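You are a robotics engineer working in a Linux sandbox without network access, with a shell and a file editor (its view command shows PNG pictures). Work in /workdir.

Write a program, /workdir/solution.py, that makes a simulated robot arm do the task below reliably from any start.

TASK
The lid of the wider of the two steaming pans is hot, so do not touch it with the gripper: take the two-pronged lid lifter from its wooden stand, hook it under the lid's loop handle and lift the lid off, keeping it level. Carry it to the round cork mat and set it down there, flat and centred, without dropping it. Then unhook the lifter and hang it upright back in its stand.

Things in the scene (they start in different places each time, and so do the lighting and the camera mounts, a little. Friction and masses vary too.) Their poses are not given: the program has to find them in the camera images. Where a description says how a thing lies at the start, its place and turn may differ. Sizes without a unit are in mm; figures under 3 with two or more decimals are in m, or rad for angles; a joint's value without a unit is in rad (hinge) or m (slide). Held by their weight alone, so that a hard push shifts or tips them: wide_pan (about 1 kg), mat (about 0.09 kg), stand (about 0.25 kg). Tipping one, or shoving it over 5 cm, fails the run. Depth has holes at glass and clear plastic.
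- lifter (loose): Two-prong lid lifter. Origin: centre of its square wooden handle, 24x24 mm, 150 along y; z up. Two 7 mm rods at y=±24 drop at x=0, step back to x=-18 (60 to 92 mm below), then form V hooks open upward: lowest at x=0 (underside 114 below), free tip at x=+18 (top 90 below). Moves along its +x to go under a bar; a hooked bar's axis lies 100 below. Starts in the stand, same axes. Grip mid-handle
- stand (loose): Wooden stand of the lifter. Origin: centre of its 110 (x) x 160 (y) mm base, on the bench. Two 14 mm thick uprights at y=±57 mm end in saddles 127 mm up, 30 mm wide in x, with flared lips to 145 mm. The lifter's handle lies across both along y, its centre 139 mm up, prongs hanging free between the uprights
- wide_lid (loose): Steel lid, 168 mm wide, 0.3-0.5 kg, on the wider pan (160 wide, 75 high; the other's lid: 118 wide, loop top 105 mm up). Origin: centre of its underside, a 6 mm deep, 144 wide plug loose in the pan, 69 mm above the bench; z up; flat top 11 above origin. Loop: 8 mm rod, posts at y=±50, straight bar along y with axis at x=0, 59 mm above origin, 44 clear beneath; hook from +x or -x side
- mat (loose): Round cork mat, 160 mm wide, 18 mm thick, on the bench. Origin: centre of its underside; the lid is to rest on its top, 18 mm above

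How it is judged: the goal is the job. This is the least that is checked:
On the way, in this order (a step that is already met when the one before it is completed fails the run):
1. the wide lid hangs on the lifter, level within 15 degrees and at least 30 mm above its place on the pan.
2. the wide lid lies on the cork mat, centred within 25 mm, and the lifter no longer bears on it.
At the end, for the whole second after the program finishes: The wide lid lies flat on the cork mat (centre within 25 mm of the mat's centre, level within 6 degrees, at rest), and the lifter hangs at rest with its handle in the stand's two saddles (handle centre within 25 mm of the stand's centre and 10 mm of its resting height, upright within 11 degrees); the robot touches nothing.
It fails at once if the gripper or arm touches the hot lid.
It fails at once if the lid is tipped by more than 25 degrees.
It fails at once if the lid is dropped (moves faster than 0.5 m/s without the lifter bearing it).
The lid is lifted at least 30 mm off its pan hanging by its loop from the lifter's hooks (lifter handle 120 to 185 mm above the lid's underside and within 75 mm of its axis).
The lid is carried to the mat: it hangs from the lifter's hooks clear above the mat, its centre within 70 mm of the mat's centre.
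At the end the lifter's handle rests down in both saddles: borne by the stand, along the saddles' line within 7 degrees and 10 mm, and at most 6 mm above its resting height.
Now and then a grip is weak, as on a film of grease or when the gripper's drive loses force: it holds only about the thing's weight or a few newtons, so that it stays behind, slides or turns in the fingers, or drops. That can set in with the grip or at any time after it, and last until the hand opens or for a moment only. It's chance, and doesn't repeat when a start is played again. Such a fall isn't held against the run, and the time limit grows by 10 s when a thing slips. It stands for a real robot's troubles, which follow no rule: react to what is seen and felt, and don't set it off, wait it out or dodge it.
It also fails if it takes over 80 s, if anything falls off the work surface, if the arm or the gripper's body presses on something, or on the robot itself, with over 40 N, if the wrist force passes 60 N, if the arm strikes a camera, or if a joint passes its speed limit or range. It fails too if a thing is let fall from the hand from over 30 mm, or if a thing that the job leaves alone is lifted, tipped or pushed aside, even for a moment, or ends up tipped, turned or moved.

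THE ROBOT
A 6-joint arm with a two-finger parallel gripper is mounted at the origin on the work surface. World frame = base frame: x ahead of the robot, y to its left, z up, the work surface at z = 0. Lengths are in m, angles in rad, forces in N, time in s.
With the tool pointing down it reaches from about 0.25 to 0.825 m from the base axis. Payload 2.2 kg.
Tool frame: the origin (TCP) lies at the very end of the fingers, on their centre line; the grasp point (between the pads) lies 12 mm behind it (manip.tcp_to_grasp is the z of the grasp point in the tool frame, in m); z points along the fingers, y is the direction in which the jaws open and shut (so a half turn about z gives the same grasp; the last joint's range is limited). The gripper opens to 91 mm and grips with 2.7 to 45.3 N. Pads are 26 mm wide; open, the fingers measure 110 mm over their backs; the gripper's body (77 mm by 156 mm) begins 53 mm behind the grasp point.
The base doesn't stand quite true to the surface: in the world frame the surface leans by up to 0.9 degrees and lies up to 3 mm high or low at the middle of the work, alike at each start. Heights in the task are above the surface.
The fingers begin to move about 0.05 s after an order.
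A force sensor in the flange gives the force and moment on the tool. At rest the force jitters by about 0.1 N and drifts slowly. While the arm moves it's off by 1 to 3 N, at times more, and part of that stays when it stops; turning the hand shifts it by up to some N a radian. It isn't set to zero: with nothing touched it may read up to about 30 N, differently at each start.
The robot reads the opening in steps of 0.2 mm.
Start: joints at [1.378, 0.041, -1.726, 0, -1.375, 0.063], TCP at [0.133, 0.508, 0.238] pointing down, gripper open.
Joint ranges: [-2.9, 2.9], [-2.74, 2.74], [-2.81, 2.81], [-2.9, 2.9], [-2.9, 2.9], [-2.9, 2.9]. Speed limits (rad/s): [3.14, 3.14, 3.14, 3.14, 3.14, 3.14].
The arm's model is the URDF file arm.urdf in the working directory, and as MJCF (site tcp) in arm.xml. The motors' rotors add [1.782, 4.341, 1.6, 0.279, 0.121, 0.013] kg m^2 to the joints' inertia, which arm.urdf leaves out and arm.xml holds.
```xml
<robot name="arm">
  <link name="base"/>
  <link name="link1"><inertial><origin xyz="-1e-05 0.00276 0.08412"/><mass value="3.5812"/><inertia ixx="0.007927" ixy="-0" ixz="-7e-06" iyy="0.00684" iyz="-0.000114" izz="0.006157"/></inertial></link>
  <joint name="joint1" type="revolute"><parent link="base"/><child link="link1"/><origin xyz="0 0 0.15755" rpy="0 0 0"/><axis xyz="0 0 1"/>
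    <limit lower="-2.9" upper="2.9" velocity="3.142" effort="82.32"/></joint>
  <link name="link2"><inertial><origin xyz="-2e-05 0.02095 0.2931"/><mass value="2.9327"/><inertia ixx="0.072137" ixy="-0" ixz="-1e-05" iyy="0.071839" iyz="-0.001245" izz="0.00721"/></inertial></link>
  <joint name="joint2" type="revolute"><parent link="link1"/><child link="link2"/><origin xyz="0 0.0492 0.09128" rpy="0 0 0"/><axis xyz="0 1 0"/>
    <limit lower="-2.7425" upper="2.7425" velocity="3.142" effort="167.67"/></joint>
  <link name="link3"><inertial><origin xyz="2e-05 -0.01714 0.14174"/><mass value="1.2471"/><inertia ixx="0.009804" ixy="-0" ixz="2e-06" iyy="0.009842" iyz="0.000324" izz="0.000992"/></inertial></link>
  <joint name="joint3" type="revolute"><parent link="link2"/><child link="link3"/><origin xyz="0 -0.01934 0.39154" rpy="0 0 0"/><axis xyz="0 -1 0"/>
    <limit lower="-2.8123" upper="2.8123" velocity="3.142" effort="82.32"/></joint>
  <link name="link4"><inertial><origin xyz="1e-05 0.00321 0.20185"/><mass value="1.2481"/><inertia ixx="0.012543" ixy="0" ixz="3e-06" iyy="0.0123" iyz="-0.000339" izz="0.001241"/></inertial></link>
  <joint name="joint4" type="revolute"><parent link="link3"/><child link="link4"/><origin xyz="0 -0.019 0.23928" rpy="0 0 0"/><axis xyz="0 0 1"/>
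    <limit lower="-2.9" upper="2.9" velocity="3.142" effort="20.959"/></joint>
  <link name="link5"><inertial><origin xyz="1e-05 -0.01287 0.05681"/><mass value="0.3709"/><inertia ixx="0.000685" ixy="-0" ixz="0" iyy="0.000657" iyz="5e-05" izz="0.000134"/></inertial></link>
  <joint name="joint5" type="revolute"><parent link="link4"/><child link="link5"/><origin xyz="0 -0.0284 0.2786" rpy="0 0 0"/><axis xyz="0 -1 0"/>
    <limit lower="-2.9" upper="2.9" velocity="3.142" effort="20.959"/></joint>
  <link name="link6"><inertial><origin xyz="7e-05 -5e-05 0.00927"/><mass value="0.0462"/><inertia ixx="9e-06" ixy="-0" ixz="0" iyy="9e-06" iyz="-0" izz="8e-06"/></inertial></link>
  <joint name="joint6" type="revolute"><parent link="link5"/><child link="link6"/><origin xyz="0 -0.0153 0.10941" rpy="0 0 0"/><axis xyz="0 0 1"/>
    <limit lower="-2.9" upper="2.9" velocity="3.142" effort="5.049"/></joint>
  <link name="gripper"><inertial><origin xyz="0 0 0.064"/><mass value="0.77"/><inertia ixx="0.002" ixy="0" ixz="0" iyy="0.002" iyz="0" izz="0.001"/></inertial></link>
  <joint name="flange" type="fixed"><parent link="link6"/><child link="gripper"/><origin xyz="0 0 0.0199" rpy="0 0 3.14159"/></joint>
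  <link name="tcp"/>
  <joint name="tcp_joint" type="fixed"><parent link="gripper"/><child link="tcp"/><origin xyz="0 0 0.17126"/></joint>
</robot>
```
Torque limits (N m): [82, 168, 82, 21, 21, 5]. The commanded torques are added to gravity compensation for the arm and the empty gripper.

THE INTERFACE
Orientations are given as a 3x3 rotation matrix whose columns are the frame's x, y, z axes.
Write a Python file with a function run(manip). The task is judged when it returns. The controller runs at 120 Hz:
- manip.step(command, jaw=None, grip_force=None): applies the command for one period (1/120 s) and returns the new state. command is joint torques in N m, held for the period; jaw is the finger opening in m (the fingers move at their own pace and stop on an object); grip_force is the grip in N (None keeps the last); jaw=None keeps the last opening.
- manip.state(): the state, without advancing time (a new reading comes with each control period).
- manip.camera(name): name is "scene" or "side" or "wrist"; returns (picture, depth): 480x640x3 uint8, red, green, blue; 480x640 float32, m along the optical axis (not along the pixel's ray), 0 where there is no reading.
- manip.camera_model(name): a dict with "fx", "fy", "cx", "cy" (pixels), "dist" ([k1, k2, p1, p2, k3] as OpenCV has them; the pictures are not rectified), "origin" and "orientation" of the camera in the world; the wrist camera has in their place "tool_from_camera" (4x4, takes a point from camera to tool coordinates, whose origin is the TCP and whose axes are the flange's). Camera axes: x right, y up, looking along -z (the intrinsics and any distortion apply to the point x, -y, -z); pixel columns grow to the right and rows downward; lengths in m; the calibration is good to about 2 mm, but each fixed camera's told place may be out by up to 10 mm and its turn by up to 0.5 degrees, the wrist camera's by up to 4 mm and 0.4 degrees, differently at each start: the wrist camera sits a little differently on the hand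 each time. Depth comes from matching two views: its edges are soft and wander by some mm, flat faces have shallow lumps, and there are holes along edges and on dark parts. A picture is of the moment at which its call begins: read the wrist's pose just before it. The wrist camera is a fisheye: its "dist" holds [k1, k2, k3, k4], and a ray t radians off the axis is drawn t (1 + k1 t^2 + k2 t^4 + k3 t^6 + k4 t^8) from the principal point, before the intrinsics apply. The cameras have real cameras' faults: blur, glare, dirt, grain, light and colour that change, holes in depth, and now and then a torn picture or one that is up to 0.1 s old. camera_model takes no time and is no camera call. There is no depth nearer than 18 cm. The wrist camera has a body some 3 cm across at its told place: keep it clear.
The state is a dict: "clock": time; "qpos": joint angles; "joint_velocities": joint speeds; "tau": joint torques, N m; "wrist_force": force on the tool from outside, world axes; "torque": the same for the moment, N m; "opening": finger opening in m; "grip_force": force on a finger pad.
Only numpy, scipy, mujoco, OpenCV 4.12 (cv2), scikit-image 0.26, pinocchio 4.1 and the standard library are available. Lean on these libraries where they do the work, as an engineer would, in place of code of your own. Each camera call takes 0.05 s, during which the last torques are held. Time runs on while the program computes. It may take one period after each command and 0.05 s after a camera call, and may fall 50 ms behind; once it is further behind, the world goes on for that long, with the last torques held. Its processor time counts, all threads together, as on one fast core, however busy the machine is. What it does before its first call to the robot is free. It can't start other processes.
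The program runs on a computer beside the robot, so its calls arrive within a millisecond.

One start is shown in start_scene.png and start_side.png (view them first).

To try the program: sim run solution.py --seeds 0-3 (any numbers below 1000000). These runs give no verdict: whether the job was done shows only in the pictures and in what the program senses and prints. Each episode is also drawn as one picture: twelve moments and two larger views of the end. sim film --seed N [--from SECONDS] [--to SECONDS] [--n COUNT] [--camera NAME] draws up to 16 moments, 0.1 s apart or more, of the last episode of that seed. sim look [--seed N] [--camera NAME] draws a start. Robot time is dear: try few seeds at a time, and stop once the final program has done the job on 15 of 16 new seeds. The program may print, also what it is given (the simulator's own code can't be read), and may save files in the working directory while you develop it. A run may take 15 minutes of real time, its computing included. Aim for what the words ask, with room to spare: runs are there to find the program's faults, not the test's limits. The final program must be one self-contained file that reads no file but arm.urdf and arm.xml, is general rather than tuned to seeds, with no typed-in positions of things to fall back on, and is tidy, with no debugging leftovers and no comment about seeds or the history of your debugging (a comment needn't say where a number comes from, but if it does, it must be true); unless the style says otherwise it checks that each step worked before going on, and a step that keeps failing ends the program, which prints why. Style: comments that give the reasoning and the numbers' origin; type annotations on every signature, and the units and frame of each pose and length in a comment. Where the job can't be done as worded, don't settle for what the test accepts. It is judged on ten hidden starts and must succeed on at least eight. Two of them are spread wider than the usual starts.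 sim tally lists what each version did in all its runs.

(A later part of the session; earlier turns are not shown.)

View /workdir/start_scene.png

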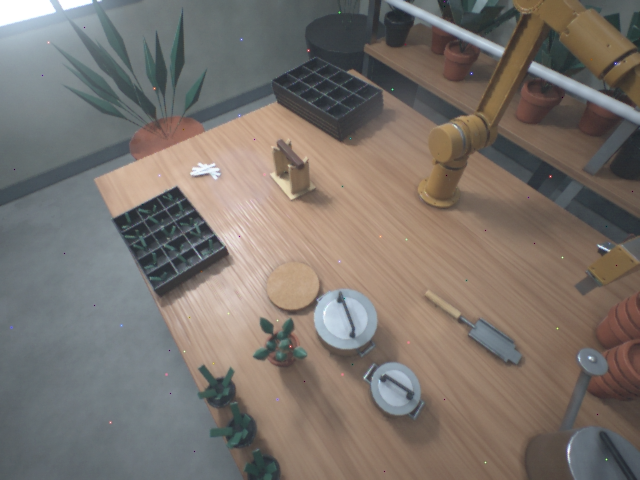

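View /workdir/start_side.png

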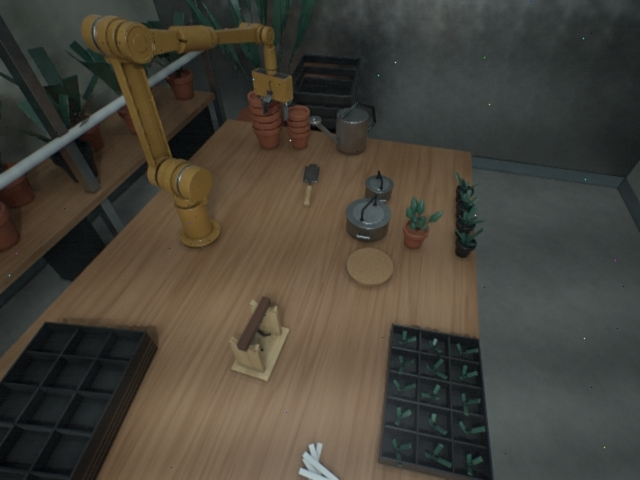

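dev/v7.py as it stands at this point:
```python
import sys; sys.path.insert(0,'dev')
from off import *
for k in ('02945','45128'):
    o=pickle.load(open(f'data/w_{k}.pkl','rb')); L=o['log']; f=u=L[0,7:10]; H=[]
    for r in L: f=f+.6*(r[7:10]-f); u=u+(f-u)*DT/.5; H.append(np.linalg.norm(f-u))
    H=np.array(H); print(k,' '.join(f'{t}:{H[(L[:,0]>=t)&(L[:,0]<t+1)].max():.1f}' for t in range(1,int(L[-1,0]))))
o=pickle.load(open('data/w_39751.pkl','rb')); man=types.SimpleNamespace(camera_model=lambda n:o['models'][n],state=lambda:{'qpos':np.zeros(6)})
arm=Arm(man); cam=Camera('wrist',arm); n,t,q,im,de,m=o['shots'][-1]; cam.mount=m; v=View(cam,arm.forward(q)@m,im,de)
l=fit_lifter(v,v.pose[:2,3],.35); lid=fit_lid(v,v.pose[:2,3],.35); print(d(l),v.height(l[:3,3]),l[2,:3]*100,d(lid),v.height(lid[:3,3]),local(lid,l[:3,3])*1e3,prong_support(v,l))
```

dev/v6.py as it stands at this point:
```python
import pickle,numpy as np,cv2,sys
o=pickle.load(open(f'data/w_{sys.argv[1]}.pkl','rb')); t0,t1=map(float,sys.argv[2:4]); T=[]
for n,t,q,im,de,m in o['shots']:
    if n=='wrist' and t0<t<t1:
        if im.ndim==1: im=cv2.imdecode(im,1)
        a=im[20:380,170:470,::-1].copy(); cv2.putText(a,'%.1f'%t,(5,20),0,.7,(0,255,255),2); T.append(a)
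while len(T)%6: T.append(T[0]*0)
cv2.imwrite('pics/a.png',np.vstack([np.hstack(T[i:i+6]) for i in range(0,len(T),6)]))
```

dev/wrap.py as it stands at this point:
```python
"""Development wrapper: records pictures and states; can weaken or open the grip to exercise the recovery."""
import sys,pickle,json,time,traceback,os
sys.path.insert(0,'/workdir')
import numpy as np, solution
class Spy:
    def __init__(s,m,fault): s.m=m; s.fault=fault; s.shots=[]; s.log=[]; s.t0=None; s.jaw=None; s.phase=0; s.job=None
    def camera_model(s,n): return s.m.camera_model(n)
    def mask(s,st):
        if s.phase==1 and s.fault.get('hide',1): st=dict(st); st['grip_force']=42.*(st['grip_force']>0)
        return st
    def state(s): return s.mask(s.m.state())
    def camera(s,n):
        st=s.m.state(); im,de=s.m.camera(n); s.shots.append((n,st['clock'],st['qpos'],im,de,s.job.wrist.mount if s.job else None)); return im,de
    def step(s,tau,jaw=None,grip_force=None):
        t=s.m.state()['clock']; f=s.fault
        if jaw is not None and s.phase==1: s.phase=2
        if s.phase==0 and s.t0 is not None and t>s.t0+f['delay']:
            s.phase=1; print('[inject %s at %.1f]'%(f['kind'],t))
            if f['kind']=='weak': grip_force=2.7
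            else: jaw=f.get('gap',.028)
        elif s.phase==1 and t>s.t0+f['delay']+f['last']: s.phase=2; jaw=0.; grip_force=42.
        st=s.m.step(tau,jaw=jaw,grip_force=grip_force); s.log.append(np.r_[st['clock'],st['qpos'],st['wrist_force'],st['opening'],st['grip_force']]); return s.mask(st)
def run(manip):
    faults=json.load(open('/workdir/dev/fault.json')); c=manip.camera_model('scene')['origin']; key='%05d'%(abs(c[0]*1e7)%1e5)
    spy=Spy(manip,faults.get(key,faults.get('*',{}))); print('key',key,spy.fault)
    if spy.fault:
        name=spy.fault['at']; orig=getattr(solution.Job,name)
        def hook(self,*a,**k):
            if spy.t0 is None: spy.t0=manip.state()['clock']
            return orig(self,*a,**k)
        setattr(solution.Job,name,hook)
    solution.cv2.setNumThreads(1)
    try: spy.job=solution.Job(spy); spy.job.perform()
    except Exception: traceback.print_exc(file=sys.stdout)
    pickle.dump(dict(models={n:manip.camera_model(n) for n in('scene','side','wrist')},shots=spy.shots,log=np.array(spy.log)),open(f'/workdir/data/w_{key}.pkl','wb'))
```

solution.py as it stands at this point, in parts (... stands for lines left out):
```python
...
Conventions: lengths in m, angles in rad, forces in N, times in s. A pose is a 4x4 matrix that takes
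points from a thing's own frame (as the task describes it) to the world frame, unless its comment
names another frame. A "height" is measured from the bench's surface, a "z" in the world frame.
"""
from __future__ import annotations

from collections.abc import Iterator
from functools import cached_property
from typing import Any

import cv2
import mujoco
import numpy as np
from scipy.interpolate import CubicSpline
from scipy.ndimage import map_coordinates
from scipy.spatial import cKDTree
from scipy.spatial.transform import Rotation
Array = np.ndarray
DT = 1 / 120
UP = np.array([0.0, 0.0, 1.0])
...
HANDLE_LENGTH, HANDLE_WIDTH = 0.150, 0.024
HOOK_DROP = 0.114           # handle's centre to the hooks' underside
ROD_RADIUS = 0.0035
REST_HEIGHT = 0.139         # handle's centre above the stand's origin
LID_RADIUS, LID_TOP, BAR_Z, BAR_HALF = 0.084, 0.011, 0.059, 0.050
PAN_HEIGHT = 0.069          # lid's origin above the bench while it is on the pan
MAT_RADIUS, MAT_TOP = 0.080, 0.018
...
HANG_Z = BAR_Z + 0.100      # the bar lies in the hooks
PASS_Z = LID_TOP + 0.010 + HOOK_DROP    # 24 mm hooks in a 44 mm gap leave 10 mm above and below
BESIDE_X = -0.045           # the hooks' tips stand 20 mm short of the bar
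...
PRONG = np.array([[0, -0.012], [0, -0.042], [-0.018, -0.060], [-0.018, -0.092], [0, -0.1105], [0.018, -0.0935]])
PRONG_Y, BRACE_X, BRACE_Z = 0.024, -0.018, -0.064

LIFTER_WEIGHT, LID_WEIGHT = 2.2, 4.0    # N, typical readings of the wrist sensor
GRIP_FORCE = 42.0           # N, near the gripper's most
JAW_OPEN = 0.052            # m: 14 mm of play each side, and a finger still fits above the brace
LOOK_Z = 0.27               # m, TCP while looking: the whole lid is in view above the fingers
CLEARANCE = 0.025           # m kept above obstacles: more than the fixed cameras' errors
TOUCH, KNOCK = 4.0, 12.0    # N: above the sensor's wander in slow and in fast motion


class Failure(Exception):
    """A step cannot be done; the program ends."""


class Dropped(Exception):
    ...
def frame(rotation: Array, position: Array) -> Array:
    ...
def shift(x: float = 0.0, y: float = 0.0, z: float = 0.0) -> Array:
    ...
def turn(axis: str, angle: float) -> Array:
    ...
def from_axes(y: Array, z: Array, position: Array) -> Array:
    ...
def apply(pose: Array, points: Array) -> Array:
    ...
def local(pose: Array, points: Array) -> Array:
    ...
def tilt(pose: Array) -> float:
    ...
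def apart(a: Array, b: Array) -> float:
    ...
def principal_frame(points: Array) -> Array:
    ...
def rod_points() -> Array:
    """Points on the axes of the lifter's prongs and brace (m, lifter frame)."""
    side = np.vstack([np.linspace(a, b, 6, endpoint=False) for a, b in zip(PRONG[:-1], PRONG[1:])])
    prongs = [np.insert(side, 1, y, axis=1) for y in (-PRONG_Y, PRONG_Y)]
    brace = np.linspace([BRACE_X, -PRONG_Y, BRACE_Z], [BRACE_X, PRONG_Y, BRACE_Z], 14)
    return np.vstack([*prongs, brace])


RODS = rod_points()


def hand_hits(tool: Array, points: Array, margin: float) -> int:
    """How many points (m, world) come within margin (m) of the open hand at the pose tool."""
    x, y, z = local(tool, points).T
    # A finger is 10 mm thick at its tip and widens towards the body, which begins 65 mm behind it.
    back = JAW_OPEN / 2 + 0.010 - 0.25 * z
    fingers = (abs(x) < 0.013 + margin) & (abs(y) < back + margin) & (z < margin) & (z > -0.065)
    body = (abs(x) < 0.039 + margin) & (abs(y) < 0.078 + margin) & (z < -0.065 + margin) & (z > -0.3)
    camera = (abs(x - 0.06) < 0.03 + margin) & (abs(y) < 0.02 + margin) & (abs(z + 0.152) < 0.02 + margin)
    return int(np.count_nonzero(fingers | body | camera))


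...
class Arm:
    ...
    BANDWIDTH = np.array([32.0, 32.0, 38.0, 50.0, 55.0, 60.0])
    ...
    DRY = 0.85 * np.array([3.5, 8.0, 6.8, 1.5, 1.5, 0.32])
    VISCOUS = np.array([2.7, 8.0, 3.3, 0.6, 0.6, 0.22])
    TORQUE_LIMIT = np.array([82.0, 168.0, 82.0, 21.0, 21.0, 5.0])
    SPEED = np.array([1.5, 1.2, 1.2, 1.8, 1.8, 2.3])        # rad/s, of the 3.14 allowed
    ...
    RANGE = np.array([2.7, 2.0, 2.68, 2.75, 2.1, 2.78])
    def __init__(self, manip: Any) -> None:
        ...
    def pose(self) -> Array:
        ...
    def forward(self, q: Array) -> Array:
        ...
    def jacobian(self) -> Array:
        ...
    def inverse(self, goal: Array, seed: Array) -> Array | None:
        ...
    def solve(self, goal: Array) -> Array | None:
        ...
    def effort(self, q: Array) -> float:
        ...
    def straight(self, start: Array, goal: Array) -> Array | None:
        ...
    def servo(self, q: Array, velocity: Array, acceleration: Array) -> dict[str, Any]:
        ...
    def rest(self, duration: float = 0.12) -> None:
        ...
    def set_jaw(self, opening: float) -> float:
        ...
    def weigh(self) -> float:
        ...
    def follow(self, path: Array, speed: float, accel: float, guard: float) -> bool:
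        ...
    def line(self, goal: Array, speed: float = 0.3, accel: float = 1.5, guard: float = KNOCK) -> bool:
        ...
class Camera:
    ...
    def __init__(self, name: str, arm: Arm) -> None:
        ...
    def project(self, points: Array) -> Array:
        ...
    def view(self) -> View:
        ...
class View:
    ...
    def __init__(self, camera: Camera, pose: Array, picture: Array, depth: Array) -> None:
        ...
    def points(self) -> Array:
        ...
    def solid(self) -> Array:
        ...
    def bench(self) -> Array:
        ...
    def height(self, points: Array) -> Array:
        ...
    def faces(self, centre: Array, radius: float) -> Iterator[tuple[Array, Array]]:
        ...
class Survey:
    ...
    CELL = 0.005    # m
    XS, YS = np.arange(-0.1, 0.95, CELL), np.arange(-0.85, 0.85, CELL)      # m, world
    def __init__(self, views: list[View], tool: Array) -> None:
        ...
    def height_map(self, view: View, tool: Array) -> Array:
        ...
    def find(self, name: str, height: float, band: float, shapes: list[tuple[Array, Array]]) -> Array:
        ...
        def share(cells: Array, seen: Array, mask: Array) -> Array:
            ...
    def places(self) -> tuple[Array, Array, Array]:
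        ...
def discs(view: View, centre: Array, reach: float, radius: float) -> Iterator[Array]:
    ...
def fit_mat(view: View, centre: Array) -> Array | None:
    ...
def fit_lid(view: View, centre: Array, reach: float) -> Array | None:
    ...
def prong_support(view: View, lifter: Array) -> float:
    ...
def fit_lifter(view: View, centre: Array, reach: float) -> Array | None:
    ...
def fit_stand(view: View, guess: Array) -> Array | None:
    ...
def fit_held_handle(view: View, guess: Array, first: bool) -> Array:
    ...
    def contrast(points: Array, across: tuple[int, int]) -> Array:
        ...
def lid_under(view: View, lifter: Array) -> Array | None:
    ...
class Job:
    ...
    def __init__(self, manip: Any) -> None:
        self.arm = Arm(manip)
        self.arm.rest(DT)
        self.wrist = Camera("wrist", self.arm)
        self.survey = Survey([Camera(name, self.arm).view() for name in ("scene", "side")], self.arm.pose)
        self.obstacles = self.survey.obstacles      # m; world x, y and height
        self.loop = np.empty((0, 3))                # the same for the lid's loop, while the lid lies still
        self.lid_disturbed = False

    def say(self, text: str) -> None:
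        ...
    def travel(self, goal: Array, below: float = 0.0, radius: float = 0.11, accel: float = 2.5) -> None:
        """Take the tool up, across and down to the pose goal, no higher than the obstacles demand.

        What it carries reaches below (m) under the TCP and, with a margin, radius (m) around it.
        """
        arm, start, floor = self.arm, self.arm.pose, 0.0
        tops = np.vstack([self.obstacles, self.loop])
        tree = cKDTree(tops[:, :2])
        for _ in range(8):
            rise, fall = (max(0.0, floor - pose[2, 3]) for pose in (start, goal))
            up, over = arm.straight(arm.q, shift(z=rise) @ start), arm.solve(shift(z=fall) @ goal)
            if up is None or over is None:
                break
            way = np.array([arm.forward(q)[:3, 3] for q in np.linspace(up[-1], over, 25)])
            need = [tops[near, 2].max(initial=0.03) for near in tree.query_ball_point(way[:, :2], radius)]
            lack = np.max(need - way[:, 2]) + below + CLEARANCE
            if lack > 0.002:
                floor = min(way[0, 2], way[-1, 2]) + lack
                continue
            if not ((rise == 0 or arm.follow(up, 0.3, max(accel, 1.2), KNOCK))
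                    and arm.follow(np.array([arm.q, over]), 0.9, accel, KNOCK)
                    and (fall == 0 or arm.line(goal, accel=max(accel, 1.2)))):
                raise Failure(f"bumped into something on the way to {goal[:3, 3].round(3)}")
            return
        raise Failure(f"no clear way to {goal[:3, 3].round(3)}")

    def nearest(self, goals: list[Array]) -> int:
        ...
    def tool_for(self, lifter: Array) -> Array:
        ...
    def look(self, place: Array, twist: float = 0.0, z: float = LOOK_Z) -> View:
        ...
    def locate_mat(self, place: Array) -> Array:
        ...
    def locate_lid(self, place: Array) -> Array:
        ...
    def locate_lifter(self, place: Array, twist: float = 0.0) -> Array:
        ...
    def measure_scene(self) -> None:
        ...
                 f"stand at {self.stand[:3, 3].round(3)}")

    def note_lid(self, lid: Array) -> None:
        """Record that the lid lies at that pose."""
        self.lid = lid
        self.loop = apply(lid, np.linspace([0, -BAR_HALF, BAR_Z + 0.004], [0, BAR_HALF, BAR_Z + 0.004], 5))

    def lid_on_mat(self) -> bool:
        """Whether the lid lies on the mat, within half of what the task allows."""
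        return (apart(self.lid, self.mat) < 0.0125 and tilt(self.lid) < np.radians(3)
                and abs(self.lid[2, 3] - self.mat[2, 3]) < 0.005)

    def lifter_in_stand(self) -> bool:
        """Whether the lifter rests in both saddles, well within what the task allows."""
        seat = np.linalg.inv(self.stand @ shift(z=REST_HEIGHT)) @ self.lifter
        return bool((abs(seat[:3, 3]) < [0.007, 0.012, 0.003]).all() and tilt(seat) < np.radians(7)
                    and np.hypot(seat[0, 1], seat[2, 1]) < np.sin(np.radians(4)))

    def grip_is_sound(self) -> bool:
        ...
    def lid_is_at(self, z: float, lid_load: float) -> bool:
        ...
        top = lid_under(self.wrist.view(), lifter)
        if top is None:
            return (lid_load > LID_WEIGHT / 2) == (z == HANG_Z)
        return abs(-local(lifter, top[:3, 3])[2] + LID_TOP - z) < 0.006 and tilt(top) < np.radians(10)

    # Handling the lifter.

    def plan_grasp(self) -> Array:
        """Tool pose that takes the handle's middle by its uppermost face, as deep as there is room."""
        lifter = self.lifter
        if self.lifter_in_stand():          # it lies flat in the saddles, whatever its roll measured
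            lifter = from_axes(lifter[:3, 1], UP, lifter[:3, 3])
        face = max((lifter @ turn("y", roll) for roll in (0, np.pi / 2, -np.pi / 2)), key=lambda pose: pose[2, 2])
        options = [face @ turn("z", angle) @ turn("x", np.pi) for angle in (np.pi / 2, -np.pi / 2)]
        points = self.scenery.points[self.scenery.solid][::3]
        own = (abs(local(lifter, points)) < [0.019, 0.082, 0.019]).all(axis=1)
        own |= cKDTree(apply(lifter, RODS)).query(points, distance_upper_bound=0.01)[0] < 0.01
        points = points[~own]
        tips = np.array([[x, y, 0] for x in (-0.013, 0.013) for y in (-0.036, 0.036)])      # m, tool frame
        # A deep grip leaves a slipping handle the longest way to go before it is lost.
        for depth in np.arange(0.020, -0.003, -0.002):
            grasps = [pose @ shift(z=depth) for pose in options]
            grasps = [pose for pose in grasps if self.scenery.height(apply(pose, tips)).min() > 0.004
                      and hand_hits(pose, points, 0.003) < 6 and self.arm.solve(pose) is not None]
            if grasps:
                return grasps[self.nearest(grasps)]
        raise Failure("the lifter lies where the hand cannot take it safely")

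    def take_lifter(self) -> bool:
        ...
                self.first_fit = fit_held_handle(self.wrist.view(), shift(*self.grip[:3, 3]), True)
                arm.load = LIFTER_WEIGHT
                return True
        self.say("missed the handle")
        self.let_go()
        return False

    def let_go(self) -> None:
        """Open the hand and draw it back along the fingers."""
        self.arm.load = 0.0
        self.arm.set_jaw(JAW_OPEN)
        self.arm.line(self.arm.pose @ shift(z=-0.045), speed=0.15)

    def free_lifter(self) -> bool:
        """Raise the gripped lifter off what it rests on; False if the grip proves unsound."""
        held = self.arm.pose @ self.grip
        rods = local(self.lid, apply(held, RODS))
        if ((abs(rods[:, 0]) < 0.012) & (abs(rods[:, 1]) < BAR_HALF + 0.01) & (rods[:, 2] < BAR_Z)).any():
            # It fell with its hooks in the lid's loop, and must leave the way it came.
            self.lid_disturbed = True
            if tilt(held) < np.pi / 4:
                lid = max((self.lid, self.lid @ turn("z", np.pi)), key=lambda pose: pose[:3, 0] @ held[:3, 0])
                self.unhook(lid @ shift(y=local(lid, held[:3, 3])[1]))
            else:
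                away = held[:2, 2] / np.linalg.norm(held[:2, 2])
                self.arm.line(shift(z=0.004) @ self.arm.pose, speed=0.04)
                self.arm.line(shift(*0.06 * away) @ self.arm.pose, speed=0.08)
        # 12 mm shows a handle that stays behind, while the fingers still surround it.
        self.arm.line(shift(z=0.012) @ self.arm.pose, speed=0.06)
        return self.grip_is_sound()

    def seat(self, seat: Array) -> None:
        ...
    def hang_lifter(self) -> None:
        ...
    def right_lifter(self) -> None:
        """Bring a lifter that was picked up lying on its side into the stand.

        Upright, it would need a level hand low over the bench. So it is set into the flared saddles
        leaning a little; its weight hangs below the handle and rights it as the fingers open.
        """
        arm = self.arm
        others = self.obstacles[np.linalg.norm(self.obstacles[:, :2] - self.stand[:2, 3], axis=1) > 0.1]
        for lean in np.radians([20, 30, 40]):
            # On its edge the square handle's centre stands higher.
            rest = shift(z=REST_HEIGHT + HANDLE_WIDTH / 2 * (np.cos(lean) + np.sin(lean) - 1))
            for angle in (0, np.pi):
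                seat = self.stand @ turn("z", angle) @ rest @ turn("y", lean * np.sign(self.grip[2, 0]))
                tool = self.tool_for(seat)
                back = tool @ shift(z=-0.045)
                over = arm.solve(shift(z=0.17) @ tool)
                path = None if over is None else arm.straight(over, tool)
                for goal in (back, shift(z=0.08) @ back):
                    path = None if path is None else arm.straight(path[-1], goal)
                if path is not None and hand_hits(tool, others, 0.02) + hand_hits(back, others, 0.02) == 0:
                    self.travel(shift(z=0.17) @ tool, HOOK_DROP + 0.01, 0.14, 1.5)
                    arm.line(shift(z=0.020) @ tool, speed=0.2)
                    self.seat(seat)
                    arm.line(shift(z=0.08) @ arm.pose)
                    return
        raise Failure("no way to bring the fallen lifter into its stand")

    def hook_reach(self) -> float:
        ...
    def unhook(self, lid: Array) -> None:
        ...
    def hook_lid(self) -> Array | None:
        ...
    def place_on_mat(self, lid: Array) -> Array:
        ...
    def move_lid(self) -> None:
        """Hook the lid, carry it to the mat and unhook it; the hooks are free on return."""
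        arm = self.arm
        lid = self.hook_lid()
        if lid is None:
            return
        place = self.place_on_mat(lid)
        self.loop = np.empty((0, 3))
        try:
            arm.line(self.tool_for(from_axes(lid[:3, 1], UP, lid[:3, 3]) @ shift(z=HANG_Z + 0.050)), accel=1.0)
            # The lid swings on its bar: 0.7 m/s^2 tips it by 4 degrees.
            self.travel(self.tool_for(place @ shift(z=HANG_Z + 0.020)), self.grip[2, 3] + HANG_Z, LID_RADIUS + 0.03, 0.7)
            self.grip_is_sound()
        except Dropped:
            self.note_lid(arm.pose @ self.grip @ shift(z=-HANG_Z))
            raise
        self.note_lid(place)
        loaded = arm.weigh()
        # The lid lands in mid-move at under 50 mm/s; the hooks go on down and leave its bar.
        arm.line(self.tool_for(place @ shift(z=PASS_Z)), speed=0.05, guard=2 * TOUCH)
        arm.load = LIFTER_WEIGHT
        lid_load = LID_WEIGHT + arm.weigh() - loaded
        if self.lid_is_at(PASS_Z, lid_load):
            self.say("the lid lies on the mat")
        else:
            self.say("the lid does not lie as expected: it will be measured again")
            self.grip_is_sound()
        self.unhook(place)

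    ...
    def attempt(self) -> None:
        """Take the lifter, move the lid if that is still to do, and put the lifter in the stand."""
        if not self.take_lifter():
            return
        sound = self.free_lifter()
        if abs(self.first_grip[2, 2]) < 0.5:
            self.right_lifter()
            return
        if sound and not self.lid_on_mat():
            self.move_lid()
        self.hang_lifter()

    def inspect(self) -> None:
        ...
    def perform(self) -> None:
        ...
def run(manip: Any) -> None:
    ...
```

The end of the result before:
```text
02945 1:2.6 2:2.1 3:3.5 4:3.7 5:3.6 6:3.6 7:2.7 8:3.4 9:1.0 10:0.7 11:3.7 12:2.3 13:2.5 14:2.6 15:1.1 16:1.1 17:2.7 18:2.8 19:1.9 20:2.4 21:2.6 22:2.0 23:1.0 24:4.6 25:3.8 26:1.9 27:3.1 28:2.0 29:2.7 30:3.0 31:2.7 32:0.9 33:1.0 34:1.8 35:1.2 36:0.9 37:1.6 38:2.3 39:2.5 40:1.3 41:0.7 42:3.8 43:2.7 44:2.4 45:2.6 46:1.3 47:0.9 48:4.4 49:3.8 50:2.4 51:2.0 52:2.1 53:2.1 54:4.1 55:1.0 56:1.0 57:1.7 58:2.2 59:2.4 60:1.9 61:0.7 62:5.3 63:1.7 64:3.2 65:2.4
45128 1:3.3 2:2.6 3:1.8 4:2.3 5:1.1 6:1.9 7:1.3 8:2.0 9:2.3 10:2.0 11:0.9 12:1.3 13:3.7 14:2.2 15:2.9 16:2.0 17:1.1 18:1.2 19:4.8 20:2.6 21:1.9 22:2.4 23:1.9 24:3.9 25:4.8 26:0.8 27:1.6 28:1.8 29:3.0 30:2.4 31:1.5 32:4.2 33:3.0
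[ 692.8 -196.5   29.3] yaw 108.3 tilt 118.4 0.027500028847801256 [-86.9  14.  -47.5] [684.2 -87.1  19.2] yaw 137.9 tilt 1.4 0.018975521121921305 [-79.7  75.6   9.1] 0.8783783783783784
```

```bash
cd /workdir; cat >> dev/v7.py <<'EOF'
face=max((l@turn('y',r) for r in (0,np.pi/2,-np.pi/2)),key=lambda p:p[2,2]); points=v.points[v.solid][::3]
own=(abs(local(l,points))<[.019,.082,.019]).all(1)|(cKDTree(apply(l,RODS)).query(points)[0]<.01); points=points[~own]
tips=np.array([[x,y,0] for x in(-.013,.013) for y in(-.036,.036)])
for a in (np.pi/2,-np.pi/2):
  for dp in (.01,.004,0,-.004):
    g=face@turn('z',a)@turn('x',np.pi)@shift(z=dp); print(a,dp,v.height(apply(g,tips)).min().round(4),hand_hits(g,points,.003),arm.solve(g))
x=local(g,points); s=(abs(x[:,0])<.042)&(abs(x[:,1])<.081)&(x[:,2]<.003); print((x[s]*1e3)[::max(1,s.sum()//15)])
EOF
python3 dev/v7.py | tail -n +4
```

```text
1.5707963267948966 0.01 -0.0005 116 [-0.4  1.  -0.9  0.4 -1.6 -1.1]
1.5707963267948966 0.004 0.0047 34 [-0.4  1.  -0.9  0.4 -1.6 -1.1]
1.5707963267948966 0 0.0081 22 [-0.4  1.  -0.9  0.4 -1.6 -1.1]
1.5707963267948966 -0.004 0.0116 10 [-0.4  1.  -0.9  0.4 -1.6 -1.1]
-1.5707963267948966 0.01 -0.0005 116 [-0.4  1.  -0.9  0.4 -1.6  2.1]
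-1.5707963267948966 0.004 0.0047 34 [-0.4  1.  -0.9  0.4 -1.6  2.1]
-1.5707963267948966 0 0.0081 22 [-0.4  1.  -0.9  0.4 -1.6  2.1]
-1.5707963267948966 -0.004 0.0116 10 [-0.4  1.  -0.9  0.4 -1.6  2.1]
[[-40.6 -80.5  -5.5]
 [-38.7 -45.3 -39.1]
 [-26.2 -74.   -4.7]
 [-29.1 -40.1 -39. ]
 [-15.2 -65.5   1.4]
 [ 10.7 -80.4 -10.4]
 [ 16.1 -78.2 -10.7]
 [ 12.2 -70.2  -6. ]
 [ 26.1 -77.7 -10.9]
 [ 12.2 -62.3   0.2]
 [ 18.4 -63.1  -2. ]
 [ 23.9 -63.4  -3.8]
 [ 36.7 -69.4  -9.7]
 [ 39.5 -66.7  -8.4]
 [ 30.4 -52.5   0.9]
 [ 41.5 -48.9   1.2]]
```

```bash
cd /workdir; cat >> dev/v7.py <<'EOF'
print('hits'); g=g@shift(z=.004); H=np.array([p for p in points[np.linalg.norm(points-l[:3,3],axis=1)<.15] if hand_hits(g,p[None],.003)]); print(np.c_[local(g,H),local(lid,H),local(l,H)]*1e3)
im=im[...,::-1].copy()
for P,c in ((H,(0,0,255)),(apply(l,RODS),(0,255,0))):
    for u in cam.project(local(v.pose,P)): cv2.circle(im,tuple(np.int32(u)),1,c,-1)
cv2.imwrite('pics/a.png',cv2.resize(im[:300,100:500],None,fx=2.5,fy=2.5))
EOF
python3 dev/v7.py | sed -n '/hits/,$p'
```

View /workdir/pics/a.png

```text
hits
[[  -2.1  -79.5  -71.5 -179.5  105.    33.9  -71.5    2.1   79.5]
 [  -1.2  -80.   -69.9 -179.1  105.5   32.2  -69.9    1.2   80. ]
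 [  -1.2  -78.8  -69.4 -177.8  105.1   32.3  -69.4    1.2   78.8]
 [  -3.8  -75.7  -67.1 -174.8  101.6   32.2  -67.1    3.8   75.7]
 [  -1.9  -77.3  -68.2 -176.1  104.    32.1  -68.2    1.9   77.3]
 [   0.3  -79.9  -68.1 -177.8  106.4   30.4  -68.1   -0.3   79.9]
 [  -5.7  -73.   -65.3 -172.2   98.9   32.2  -65.3    5.7   73. ]
 [  -4.   -74.   -67.1 -173.4  101.2   33.   -67.1    4.    74. ]
 [  -1.9  -76.1  -67.6 -174.9  103.6   32.1  -67.6    1.9   76.1]
 [   0.3  -78.7  -67.5 -176.6  106.1   30.5  -67.5   -0.3   78.7]
 [  -7.6  -70.7  -63.2 -169.8   96.2   31.7  -63.2    7.6   70.7]
 [  -5.8  -71.6  -65.1 -170.9   98.5   32.7  -65.1    5.8   71.6]
 [  -3.8  -73.7  -65.5 -172.4  100.9   31.8  -65.5    3.8   73.7]
 [  -1.8  -75.6  -66.3 -173.8  103.3   31.2  -66.3    1.8   75.6]
 [  -9.   -68.2  -62.2 -167.6   94.2   32.4  -62.2    9.    68.2]
 [  -7.   -69.9  -63.1 -168.9   96.6   31.9  -63.1    7.    69.9]
 [  -5.1  -71.6  -64.  -170.3   98.9   31.7  -64.     5.1   71.6]
 [  -3.2  -72.8  -65.5 -171.5  101.3   32.   -65.5    3.2   72.8]
 [  -8.4  -67.4  -62.2 -166.7   94.6   32.6  -62.2    8.4   67.4]
 [  -6.4  -69.2  -62.9 -168.1   97.    32.   -62.9    6.4   69.2]
 [  -4.4  -71.1  -63.6 -169.5   99.3   31.4  -63.6    4.4   71.1]
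 [  -2.4  -72.9  -64.4 -170.9  101.7   31.   -64.4    2.4   72.9]]
```

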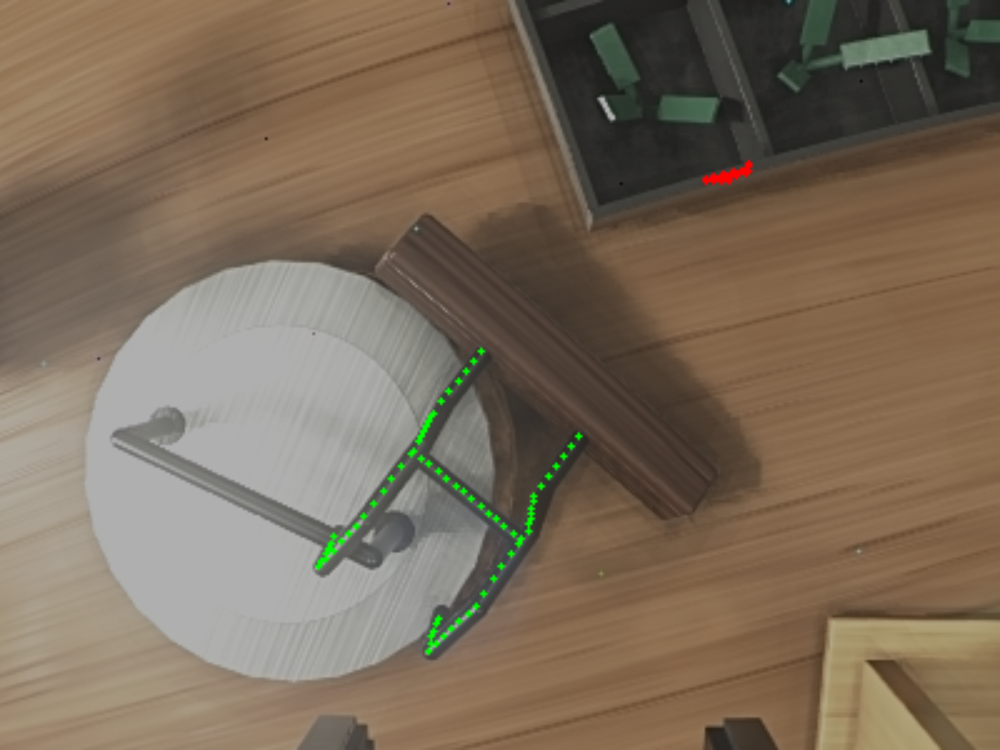

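```bash
cd /workdir; python3 - <<'EOF'
s=open('solution.py').read()
def rep(a,b):
    global s
    assert s.count(a)==1,a; s=s.replace(a,b)
def between(a,b,new):
    global s
    i=s.index(a); j=s.index(b,i); s=s[:i]+new+s[j:]
rep("from functools import cached_property\n","from functools import cached_property\nfrom itertools import product\n")
rep("""CLEARANCE = 0.025           # m kept above obstacles: more than the fixed cameras' errors
""","""JAW_TIGHT = 0.038           # m, for a fallen lifter with little room around it
CLEARANCE = 0.030           # m kept from obstacles: covers the bench's lean and the maps' errors
""")
between("RODS = rod_points()","    # A finger is 10 mm",'''def lid_points() -> tuple[Array, Array]:
    """Points on the axis of the lid's loop, and on its flat top (m, lid frame)."""
    corners = np.array([[0, -BAR_HALF, LID_TOP], [0, -BAR_HALF, BAR_Z], [0, BAR_HALF, BAR_Z], [0, BAR_HALF, LID_TOP]])
    loop = np.vstack([np.linspace(a, b, 30) for a, b in zip(corners[:-1], corners[1:])])
    top = [[r * np.cos(angle), r * np.sin(angle), LID_TOP]
           for r in np.linspace(0.012, LID_RADIUS, 7) for angle in np.linspace(0, 2 * np.pi, 72)]
    return loop, np.array(top)


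RODS = rod_points()
LOOP, LID_FACE = lid_points()


def hand_hits(tool: Array, points: Array, margin: float, jaw: float = JAW_OPEN) -> int:
    """How many points (m, world) come within margin (m) of the hand at the pose tool, open jaw (m)."""
    x, y, z = local(tool, points).T
''')
rep("back = JAW_OPEN / 2","back = jaw / 2")
rep("""        self.loop = np.empty((0, 3))                # the same for the lid's loop, while the lid lies still
""","""        self.hot = np.empty((0, 3))                 # m, world: points of the lid while it lies still
""")
rep("np.vstack([self.obstacles, self.loop])","np.vstack([self.obstacles, self.hot])")
between("        self.loop = apply(lid","\n    def lid_on_mat","        self.hot = apply(lid, np.vstack([LOOP, LID_FACE]))\n")
rep("        self.loop = np.empty((0, 3))\n","        self.hot = np.empty((0, 3))\n")
rep("[0.007, 0.012, 0.003]","[0.006, 0.007, 0.003]")
between("    def plan_grasp","    def let_go",'''    def beside_stand(self) -> Array:
        """The obstacles (m; world x, y and height) other than the stand."""
        return self.obstacles[np.linalg.norm(self.obstacles[:, :2] - self.stand[:2, 3], axis=1) > 0.11]

    def plan_grasp(self) -> tuple[Array, float]:
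        """Tool pose and opening (m) that take the handle's middle from its uppermost face."""
        lifter = self.lifter
        if tilt(lifter) < np.radians(5):        # it lies flat in the saddles, whatever its roll measured
            lifter = from_axes(lifter[:3, 1], UP, lifter[:3, 3])
        face = max((lifter @ turn("y", roll) for roll in (0, np.pi / 2, -np.pi / 2)), key=lambda pose: pose[2, 2])
        seen = self.scenery.points[self.scenery.solid][::3]
        seen = seen[(self.scenery.height(seen) > 0.005) & (np.linalg.norm(seen - lifter[:3, 3], axis=1) < 0.25)]
        own = (abs(local(lifter, seen)) < [0.019, 0.082, 0.019]).all(axis=1)
        own |= cKDTree(apply(lifter, RODS)).query(seen, distance_upper_bound=0.01)[0] < 0.01
        seen, tall = seen[~own], self.beside_stand()
        tall = tall[tall[:, 2] > 0.1]           # these may stand outside the wrist camera's view
        # Square to the face is best; failing that the hand stays more upright and the jaws roll the
        # handle. A deep grip leaves a slipping handle the longest way to go before it is lost.
        for ease, depth, jaw in product(np.radians([0, 8, 16]), np.linspace(0.020, 0.002, 10), (JAW_OPEN, JAW_TIGHT)):
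            aim = face @ turn("y", np.copysign(ease, face[2, 0]))
            tips = np.array(list(product((-0.013, 0.013), (-jaw / 2 - 0.01, jaw / 2 + 0.01), (0,))))    # m, tool frame
            grasps = [aim @ turn("z", angle) @ turn("x", np.pi) @ shift(z=depth) for angle in (np.pi / 2, -np.pi / 2)]
            grasps = [pose for pose in grasps
                      if self.scenery.height(apply(pose, tips)).min() > 0.003
                      and hand_hits(pose, self.hot, 0.006, jaw) + hand_hits(pose, tall, 0.005, jaw) == 0
                      and hand_hits(pose, seen, 0.003, jaw) < 6     # a few points are depth noise
                      and self.arm.solve(pose) is not None]
            if grasps:
                return grasps[self.nearest(grasps)], jaw
        raise Failure("the lifter lies where the hand cannot take it safely")

    def take_lifter(self) -> bool:
        """Grip the lifter where it was last seen. False, with the hand open and clear, if that fails."""
        arm = self.arm
        grasp, jaw = self.plan_grasp()
        arm.manip.step(np.zeros(6), jaw=jaw)
        self.travel(grasp @ shift(z=-0.045))
        # The last part is slow because the fingertips may meet the bench.
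        if arm.line(grasp @ shift(z=-0.005), speed=0.1, guard=TOUCH):
            if not arm.line(grasp, speed=0.02, guard=TOUCH):
                arm.line(arm.pose @ shift(z=-0.001))
            # A handle that cannot roll until it is raised holds the jaws some mm wider.
            if -0.003 < arm.set_jaw(0.0) - HANDLE_WIDTH < 0.007:
                # The jaws square and centre the handle: that leaves its place along the pads.
                axes = np.rint(grasp[:3, :3].T @ self.lifter[:3, :3])
                self.grip = self.first_grip = frame(axes, local(arm.pose, self.lifter[:3, 3]) * [1, 0, 1])
                self.first_fit = fit_held_handle(self.wrist.view(), shift(*self.grip[:3, 3]), True)
                arm.load = LIFTER_WEIGHT
                return True
        self.say("missed the handle")
        self.let_go(jaw)
        return False

''')
rep('''    def let_go(self) -> None:
        """Open the hand and draw it back along the fingers."""''','''    def let_go(self, jaw: float = JAW_OPEN) -> None:
        """Open the hand to jaw (m) and draw it back along the fingers."""''')
rep("self.arm.set_jaw(JAW_OPEN)","self.arm.set_jaw(jaw)")
between("    def free_lifter","    def seat(",'''    def free_lifter(self) -> None:
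        """Raise the gripped lifter off what it rests on, and out of the lid's loop if it fell there."""
        held = self.arm.pose @ self.grip
        rods, loop = apply(held, RODS), cKDTree(apply(self.lid, LOOP))

        def snag(way: Array) -> float:
            """How much the rods press into the loop on going that way (m, world) and then up."""
            path = np.vstack([np.linspace(0, way, 20), np.linspace(way, way + 0.1 * UP, 30)])
            gaps = loop.query(rods + path[:, None])[0].min(axis=1)
            return float(np.sum(np.maximum(0, 0.009 - gaps)))       # the rods touch at 7.5 mm

        # 12 mm shows a handle that stays behind, while the fingers still surround it.
        ways = [0.012 * UP]
        if snag(ways[0]) > 0:
            self.lid_disturbed = True
            for angle, rise in product(np.radians(np.arange(0, 360, 30)), (0.008, 0.04)):
                way = np.array([0.06 * np.cos(angle), 0.06 * np.sin(angle), rise])
                if not any(hand_hits(shift(*part * way) @ self.arm.pose, self.hot, 0.005, HANDLE_WIDTH)
                           for part in (0.25, 0.5, 0.75, 1)):
                    ways.append(way)
        if not self.arm.line(shift(*min(ways, key=snag)) @ self.arm.pose, speed=0.07):
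            raise Failure("the lifter is caught on something")

''')
rep("        others = self.obstacles[np.linalg.norm(self.obstacles[:, :2] - self.stand[:2, 3], axis=1) > 0.1]\n","        others = self.beside_stand()\n")
rep("""        sound = self.free_lifter()
        if abs(self.first_grip[2, 2]) < 0.5:
            self.right_lifter()
            return
        if sound and not self.lid_on_mat():
""","""        self.free_lifter()
        if self.grip[2, 2] == 0:            # the prongs stick out sideways from the hand
            self.right_lifter()
            return
        if self.grip_is_sound() and not self.lid_on_mat() and not self.lid_disturbed:
""")
rep("""        lid_load = LID_WEIGHT + arm.weigh() - loaded
""","""        lid_load = LID_WEIGHT + arm.weigh() - loaded
        self.grip_is_sound()
""")
rep("""measured again")
            self.grip_is_sound()
""","""measured again")
""")
rep("arm.follow(np.array([arm.q, over]), 0.9, accel, KNOCK)","arm.follow(np.array([arm.q, over]), 0.6 if arm.load else 1.0, accel, KNOCK)")
open('solution.py','w').write(s)
w=open('dev/wrap.py').read()
w=w.replace("shots=spy.shots","shots=[(n,t,q,solution.cv2.imencode('.jpg',im,[1,97])[1],de.astype(np.float16),m) for n,t,q,im,de,m in spy.shots]")
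open('dev/wrap.py','w').write(w)
EOF
grep -n "lid_disturbed" solution.py
```

```text
647:        self.lid_disturbed = False
894:            self.lid_disturbed = True
980:        self.lid_disturbed = True
1054:        if self.grip_is_sound() and not self.lid_on_mat() and not self.lid_disturbed:
1060:        if self.lid_disturbed:
1065:            self.lid_disturbed = False
1079:                self.lid_disturbed |= apart(self.lifter, self.lid) < 0.22
```

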